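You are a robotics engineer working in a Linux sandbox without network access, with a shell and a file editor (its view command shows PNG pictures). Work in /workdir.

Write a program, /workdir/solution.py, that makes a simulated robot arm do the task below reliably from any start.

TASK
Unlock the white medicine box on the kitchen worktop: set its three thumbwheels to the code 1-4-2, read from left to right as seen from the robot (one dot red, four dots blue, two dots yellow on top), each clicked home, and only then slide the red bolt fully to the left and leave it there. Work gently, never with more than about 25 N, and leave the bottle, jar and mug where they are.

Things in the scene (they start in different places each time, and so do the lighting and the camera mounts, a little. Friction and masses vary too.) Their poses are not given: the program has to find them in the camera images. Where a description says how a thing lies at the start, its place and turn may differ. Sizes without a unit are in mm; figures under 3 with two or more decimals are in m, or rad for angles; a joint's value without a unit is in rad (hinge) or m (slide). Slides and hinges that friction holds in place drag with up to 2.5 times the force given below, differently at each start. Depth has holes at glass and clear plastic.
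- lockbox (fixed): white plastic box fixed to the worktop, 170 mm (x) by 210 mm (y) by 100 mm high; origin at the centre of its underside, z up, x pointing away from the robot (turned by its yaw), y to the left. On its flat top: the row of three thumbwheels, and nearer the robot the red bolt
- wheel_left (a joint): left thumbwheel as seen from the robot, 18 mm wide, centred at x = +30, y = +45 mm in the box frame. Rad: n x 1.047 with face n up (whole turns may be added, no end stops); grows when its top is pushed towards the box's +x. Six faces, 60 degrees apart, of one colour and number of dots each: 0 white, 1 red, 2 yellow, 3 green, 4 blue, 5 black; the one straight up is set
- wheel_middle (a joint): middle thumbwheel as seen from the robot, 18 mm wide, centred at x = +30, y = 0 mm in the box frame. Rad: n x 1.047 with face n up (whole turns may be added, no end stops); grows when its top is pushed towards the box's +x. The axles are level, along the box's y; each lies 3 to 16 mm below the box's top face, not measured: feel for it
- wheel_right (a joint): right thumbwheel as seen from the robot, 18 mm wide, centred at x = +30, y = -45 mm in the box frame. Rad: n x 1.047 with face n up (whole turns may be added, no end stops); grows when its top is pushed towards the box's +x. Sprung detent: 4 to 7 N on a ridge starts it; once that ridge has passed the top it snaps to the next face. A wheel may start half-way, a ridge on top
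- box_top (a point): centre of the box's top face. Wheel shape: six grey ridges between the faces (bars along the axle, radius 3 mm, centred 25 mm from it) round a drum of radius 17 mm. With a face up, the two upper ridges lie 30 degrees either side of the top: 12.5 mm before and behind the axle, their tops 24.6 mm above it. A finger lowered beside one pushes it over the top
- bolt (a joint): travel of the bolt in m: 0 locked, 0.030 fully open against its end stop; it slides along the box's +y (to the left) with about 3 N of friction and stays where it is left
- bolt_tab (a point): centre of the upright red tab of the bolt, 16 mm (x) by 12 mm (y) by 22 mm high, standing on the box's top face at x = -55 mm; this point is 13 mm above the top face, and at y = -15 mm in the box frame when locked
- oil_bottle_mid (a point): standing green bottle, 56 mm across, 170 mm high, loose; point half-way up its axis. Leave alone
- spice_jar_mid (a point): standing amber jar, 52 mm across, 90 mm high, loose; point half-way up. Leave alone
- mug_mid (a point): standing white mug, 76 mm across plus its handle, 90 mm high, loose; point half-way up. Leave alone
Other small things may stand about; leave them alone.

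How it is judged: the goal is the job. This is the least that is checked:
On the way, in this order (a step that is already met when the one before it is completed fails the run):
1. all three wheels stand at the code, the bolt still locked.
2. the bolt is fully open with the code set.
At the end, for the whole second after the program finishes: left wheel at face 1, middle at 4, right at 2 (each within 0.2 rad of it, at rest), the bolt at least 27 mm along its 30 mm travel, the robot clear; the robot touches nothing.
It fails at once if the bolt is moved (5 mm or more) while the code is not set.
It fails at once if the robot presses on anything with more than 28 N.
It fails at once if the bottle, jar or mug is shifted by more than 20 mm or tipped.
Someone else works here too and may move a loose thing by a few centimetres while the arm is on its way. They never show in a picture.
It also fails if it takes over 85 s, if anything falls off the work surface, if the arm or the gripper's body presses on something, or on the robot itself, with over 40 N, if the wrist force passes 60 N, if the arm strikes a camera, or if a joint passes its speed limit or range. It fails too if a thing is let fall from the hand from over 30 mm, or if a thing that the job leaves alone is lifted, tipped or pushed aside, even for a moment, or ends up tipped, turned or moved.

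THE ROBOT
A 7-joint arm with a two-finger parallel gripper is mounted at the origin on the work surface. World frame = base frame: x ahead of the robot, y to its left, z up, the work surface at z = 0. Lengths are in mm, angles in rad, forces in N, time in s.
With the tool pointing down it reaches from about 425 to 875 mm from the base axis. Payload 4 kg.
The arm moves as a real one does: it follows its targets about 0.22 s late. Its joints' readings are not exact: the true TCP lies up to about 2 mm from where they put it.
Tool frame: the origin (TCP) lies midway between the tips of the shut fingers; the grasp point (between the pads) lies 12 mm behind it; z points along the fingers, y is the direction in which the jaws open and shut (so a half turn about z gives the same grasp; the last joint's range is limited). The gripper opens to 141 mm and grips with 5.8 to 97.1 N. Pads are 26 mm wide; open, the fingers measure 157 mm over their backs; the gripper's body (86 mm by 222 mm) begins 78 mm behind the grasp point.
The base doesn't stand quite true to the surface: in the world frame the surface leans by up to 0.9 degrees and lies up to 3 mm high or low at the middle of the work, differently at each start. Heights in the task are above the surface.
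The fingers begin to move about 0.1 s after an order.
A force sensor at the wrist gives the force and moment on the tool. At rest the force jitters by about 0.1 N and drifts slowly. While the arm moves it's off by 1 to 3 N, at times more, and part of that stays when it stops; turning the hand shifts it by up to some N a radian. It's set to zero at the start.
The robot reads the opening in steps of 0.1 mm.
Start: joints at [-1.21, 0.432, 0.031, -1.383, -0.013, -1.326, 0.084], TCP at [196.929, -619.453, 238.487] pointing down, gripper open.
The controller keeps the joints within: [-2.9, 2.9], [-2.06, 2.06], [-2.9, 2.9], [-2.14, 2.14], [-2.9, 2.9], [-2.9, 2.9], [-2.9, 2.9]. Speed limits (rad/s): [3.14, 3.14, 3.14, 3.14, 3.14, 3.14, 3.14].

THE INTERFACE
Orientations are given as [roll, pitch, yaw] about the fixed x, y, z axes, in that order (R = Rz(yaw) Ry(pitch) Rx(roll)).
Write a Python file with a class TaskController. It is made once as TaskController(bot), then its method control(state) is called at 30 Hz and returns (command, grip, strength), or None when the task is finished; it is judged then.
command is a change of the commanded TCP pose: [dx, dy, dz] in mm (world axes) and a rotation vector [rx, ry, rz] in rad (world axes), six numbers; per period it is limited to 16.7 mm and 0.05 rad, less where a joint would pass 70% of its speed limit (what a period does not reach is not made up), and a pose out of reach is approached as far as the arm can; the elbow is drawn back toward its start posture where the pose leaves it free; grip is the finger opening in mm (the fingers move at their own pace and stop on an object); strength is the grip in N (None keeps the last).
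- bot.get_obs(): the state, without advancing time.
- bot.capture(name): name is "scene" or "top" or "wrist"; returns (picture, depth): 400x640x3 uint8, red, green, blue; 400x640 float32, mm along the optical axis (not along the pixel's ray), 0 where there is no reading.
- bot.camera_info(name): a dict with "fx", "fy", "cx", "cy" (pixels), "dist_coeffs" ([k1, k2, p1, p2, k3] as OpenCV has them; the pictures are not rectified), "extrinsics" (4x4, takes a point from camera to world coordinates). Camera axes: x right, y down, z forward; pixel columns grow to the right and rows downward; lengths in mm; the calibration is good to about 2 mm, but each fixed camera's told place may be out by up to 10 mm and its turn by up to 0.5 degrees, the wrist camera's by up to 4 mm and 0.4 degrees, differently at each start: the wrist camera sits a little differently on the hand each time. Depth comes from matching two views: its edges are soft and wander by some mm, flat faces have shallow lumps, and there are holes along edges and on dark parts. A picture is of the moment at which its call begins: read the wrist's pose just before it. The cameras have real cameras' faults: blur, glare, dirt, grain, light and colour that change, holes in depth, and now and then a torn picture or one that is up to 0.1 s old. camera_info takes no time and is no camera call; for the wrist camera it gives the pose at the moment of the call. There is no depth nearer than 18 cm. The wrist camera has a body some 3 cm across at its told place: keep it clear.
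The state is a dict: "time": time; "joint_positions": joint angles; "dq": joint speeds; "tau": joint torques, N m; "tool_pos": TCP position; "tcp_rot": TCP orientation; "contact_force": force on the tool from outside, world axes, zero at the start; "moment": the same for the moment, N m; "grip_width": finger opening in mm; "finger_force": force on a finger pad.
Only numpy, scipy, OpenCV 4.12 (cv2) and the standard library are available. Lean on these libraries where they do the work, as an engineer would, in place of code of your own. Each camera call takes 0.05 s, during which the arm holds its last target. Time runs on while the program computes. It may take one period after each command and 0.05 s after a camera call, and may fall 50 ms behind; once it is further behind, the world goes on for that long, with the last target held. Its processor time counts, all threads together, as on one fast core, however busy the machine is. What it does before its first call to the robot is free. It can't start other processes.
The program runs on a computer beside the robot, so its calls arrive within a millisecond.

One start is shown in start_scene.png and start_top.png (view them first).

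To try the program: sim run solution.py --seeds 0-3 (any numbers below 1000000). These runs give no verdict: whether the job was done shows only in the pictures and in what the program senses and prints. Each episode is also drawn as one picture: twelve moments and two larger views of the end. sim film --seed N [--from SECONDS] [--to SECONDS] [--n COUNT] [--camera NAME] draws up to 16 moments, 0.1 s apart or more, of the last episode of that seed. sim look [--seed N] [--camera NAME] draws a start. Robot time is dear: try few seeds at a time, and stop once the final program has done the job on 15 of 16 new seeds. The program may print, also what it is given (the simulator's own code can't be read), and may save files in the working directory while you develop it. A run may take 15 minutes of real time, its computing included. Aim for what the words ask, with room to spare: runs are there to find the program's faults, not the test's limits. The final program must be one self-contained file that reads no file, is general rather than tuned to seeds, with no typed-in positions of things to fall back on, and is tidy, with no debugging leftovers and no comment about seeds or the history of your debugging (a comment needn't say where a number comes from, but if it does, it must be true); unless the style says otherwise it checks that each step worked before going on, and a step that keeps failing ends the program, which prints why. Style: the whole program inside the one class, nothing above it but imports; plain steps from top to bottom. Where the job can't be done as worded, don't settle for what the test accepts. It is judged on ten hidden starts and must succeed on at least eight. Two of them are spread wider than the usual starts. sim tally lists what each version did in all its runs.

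View /workdir/start_scene.png

View /workdir/start_top.png

```bash
cd /workdir; ls -la; sim --help; sim run --help; sim film --help; sim look --help; nproc
```

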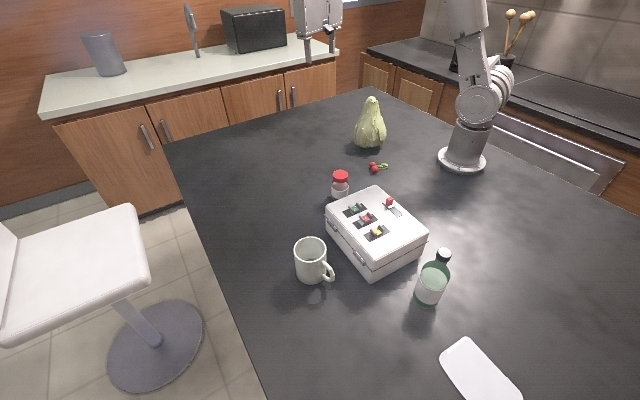

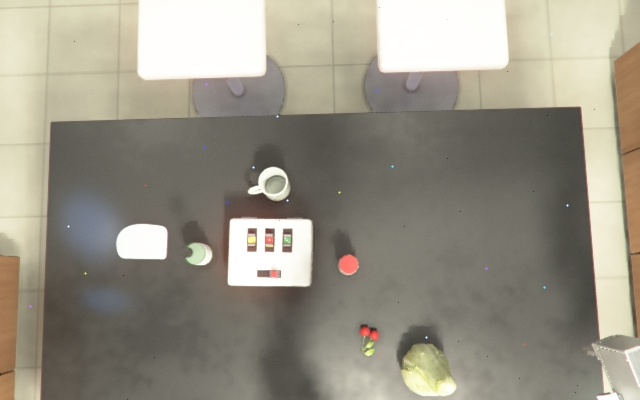

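```text
total 616
drwxr-xr-x  3 agent agent   4096 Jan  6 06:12 .
drwxr-xr-x 23 root  root    4096 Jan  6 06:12 ..
drwxr-xr-x  2 agent agent   4096 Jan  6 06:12 pics
-rw-r--r--  1 agent agent 356636 Jan  1  1970 start_scene.png
-rw-r--r--  1 agent agent 258000 Jan  1  1970 start_top.png
usage: sim [-h] {run,look,film,tally} ...

positional arguments:
  {run,look,film,tally}

options:
  -h, --help            show this help message and exit
usage: sim run [-h] [--seeds SEEDS] [--film] program

positional arguments:
  program

options:
  -h, --help     show this help message and exit
  --seeds SEEDS
  --film
usage: sim film [-h] [--seed SEED] [--from START] [--to STOP] [--n N]
                [--camera CAMERA]

options:
  -h, --help       show this help message and exit
  --seed SEED
  --from START
  --to STOP
  --n N
  --camera CAMERA
usage: sim look [-h] [--seed SEED] [--camera CAMERA]

options:
  -h, --help       show this help message and exit
  --seed SEED
  --camera CAMERA
4
```

```bash
cd /workdir; mkdir -p d; cat > probe.py <<'E'
import numpy as np, pickle, time
class TaskController:
    def __init__(s,bot):
        s.bot=bot
    def control(s,st):
        np.set_printoptions(precision=3,suppress=True)
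        print(st)
        out={'st':st}
        for n in ['scene','top','wrist']:
            i=s.bot.camera_info(n); p,d=s.bot.capture(n); out[n]=(i,p,d); print(n,i)
        pickle.dump(out,open('d/p_%d.pkl'%(time.time()*1000),'wb'))
        return None
E
sim run probe.py --seeds 0-3; ls d pics
```

```text
seed 0: ran (1.45 s)
  peaks (forces smoothed over 0.04 s; joint_speed as a share of its limit): {'wrist_N': 0.71, 'joint_speed': 0.0}
  printed:
    {'time': 0.0, 'joint_positions': array([-1.207,  0.437,  0.034, -1.388, -0.013, -1.324,  0.086]), 'dq': array([-0.004, -0.007, -0.004,  0.004, -0.004,  0.001, -0.001]), 'tau': array([ -0.376, -33.679,  -2.095,  14.741,  -1.607,  -0.098,   0.013]), 'tool_pos': array([ 200.474, -617.066,  233.157]), 'tcp_rot': array([-3.14 ,  0.007, -1.258]), 'contact_force': array([0., 0., 0.]), 'moment': array([-0.001, -0.001, -0.002]), 'finger_force': 0.0, 'grip_width': 140.481}
    scene {'fx': 290.55555555555554, 'fy': 290.55555555555554, 'cx': 319.77777777777777, 'cy': 199.77777777777777, 'dist_coeffs': array([0., 0., 0., 0., 0.]), 'extrinsics': array([[ -0.868,   0.337,  -0.365, 882.683],
           [  0.497,   0.612,  -0.616, 465.166],
           [  0.015,  -0.715,  -0.699, 652.08 ],
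           [  0.   ,   0.   ,   0.   ,   1.   ]])}
    top {'fx': 507.00000000000006, 'fy': 507.00000000000006, 'cx': 324.61111111111114, 'cy': 216.16666666666666, 'dist_coeffs': array([-0.005,  0.   ,  0.   ,  0.   ,  0.   ]), 'extrinsics': array([[  -0.01 ,   -0.994,    0.111,  461.373],
           [  -1.   ,    0.011,    0.006,  -54.548],
           [  -0.007,   -0.111,   -0.994, 1391.171],
           [   0.   ,    0.   ,    0.   ,    1.   ]])}
    wrist {'fx': 393.47, 'fy': 392.87, 'cx': 317.61, 'cy': 196.28, 'dist_coeffs': array([-0.054,  0.059, -0.   ,  0.001, -0.02 ]), 'extrinsics': array([[  -0.951,   -0.3  ,   -0.069,  207.99 ],
           [  -0.308,    0.926,    0.217, -688.315],
           [  -0.001,    0.228,   -0.974,  429.336],
           [   0.   ,    0.   ,    0.   ,    1.   ]])}
seed 1: ran (1.45 s)
  peaks (forces smoothed over 0.04 s; joint_speed as a share of its limit): {'wrist_N': 0.16, 'joint_speed': 0.0}
  printed:
    {'time': 0.0, 'joint_positions': array([-1.213,  0.433,  0.034, -1.383, -0.013, -1.326,  0.085]), 'dq': array([ 0.001, -0.   ,  0.003,  0.001,  0.002,  0.001,  0.   ]), 'tau': array([  0.187, -44.152,  -1.969,  18.838,  -1.573,  -0.078,   0.004]), 'tool_pos': array([ 196.956, -619.581,  238.247]), 'tcp_rot': array([-3.14 ,  0.   , -1.264]), 'contact_force': array([0., 0., 0.]), 'moment': array([ 0.002, -0.005,  0.001]), 'finger_force': 0.0, 'grip_width': 140.481}
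    scene {'fx': 290.55555555555554, 'fy': 290.55555555555554, 'cx': 319.77777777777777, 'cy': 199.77777777777777, 'dist_coeffs': array([0., 0., 0., 0., 0.]), 'extrinsics': array([[ -0.852,   0.347,  -0.391, 894.488],
           [  0.523,   0.588,  -0.617, 450.84 ],
           [  0.016,  -0.73 ,  -0.683, 598.89 ],
           [  0.   ,   0.   ,   0.   ,   1.   ]])}
    top {'fx': 507.00000000000006, 'fy': 507.00000000000006, 'cx': 324.61111111111114, 'cy': 216.16666666666666, 'dist_coeffs': array([-0.005,  0.   ,  0.   ,  0.   ,  0.   ]), 'extrinsics': array([[  -0.02 ,   -0.994,    0.107,  456.045],
           [  -1.   ,    0.02 ,    0.003,  -29.693],
           [  -0.005,   -0.107,   -0.994, 1408.185],
           [   0.   ,    0.   ,    0.   ,    1.   ]])}
    wrist {'fx': 393.47, 'fy': 392.87, 'cx': 317.61, 'cy': 196.28, 'dist_coeffs': array([-0.054,  0.059, -0.   ,  0.001, -0.02 ]), 'extrinsics': array([[  -0.953,   -0.295,   -0.065,  203.592],
           [  -0.302,    0.93 ,    0.211, -689.605],
           [  -0.001,    0.221,   -0.975,  435.078],
           [   0.   ,    0.   ,    0.   ,    1.   ]])}
seed 2: ran (1.45 s)
  peaks (forces smoothed over 0.04 s; joint_speed as a share of its limit): {'wrist_N': 0.4, 'joint_speed': 0.0}
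  printed:
    {'time': 0.0, 'joint_positions': array([-1.207,  0.433,  0.034, -1.388, -0.01 , -1.324,  0.086]), 'dq': array([ 0.012, -0.   ,  0.001, -0.001,  0.   , -0.   ,  0.   ]), 'tau': array([ -0.507, -43.939,  -1.904,  14.746,  -1.221,  -0.064,  -0.001]), 'tool_pos': array([ 201.505, -616.609,  236.044]), 'tcp_rot': array([-3.137,  0.003, -1.259]), 'contact_force': array([0., 0., 0.]), 'moment': array([ 0.001,  0.003, -0.001]), 'finger_force': 0.0, 'grip_width': 140.481}
    scene {'fx': 290.55555555555554, 'fy': 290.55555555555554, 'cx': 319.77777777777777, 'cy': 199.77777777777777, 'dist_coeffs': array([0., 0., 0., 0., 0.]), 'extrinsics': array([[ -0.861,   0.357,  -0.362, 898.869],
           [  0.508,   0.584,  -0.633, 473.418],
           [ -0.015,  -0.729,  -0.685, 632.608],
           [  0.   ,   0.   ,   0.   ,   1.   ]])}
    top {'fx': 507.00000000000006, 'fy': 507.00000000000006, 'cx': 324.61111111111114, 'cy': 216.16666666666666, 'dist_coeffs': array([-0.005,  0.   ,  0.   ,  0.   ,  0.   ]), 'extrinsics': array([[   0.014,   -0.993,    0.12 ,  449.758],
           [  -1.   ,   -0.015,   -0.01 ,  -30.542],
           [   0.012,   -0.12 ,   -0.993, 1415.38 ],
           [   0.   ,    0.   ,    0.   ,    1.   ]])}
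    wrist {'fx': 393.47, 'fy': 392.87, 'cx': 317.61, 'cy': 196.28, 'dist_coeffs': array([-0.054,  0.059, -0.   ,  0.001, -0.02 ]), 'extrinsics': array([[  -0.952,   -0.3  ,   -0.064,  208.028],
           [  -0.307,    0.927,    0.214, -687.218],
           [  -0.005,    0.224,   -0.975,  432.634],
           [   0.   ,    0.   ,    0.   ,    1.   ]])}
seed 3: ran (1.45 s)
  peaks (forces smoothed over 0.04 s; joint_speed as a share of its limit): {'wrist_N': 0.71, 'joint_speed': 0.0}
  printed:
    {'time': 0.0, 'joint_positions': array([-1.206,  0.433,  0.034, -1.383, -0.013, -1.324,  0.086]), 'dq': array([-0.009,  0.   , -0.007,  0.   , -0.004, -0.001,  0.002]), 'tau': array([ -0.849, -44.344,  -2.043,  18.766,  -1.612,  -0.193,   0.005]), 'tool_pos': array([ 201.621, -619.063,  238.26 ]), 'tcp_rot': array([-3.14 , -0.002, -1.258]), 'contact_force': array([0., 0., 0.]), 'moment': array([-0.001, -0.002, -0.003]), 'finger_force': 0.0, 'grip_width': 140.481}
    scene {'fx': 290.55555555555554, 'fy': 290.55555555555554, 'cx': 319.77777777777777, 'cy': 199.77777777777777, 'dist_coeffs': array([0., 0., 0., 0., 0.]), 'extrinsics': array([[ -0.86 ,   0.364,  -0.357, 891.674],
           [  0.51 ,   0.589,  -0.627, 462.713],
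           [ -0.018,  -0.721,  -0.692, 632.913],
           [  0.   ,   0.   ,   0.   ,   1.   ]])}
    top {'fx': 507.00000000000006, 'fy': 507.00000000000006, 'cx': 324.61111111111114, 'cy': 216.16666666666666, 'dist_coeffs': array([-0.005,  0.   ,  0.   ,  0.   ,  0.   ]), 'extrinsics': array([[   0.024,   -0.994,    0.104,  445.004],
           [  -1.   ,   -0.023,    0.011,  -38.463],
           [  -0.008,   -0.104,   -0.995, 1411.842],
           [   0.   ,    0.   ,    0.   ,    1.   ]])}
    wrist {'fx': 393.47, 'fy': 392.87, 'cx': 317.61, 'cy': 196.28, 'dist_coeffs': array([-0.054,  0.059, -0.   ,  0.001, -0.02 ]), 'extrinsics': array([[  -0.951,   -0.301,   -0.066,  208.225],
           [  -0.308,    0.928,    0.209, -688.647],
           [  -0.002,    0.219,   -0.976,  435.254],
           [   0.   ,    0.   ,    0.   ,    1.   ]])}
4 run
d:
p_1799215978771.pkl
p_1799215979501.pkl
p_1799215979727.pkl
p_1799215979778.pkl

pics:
```

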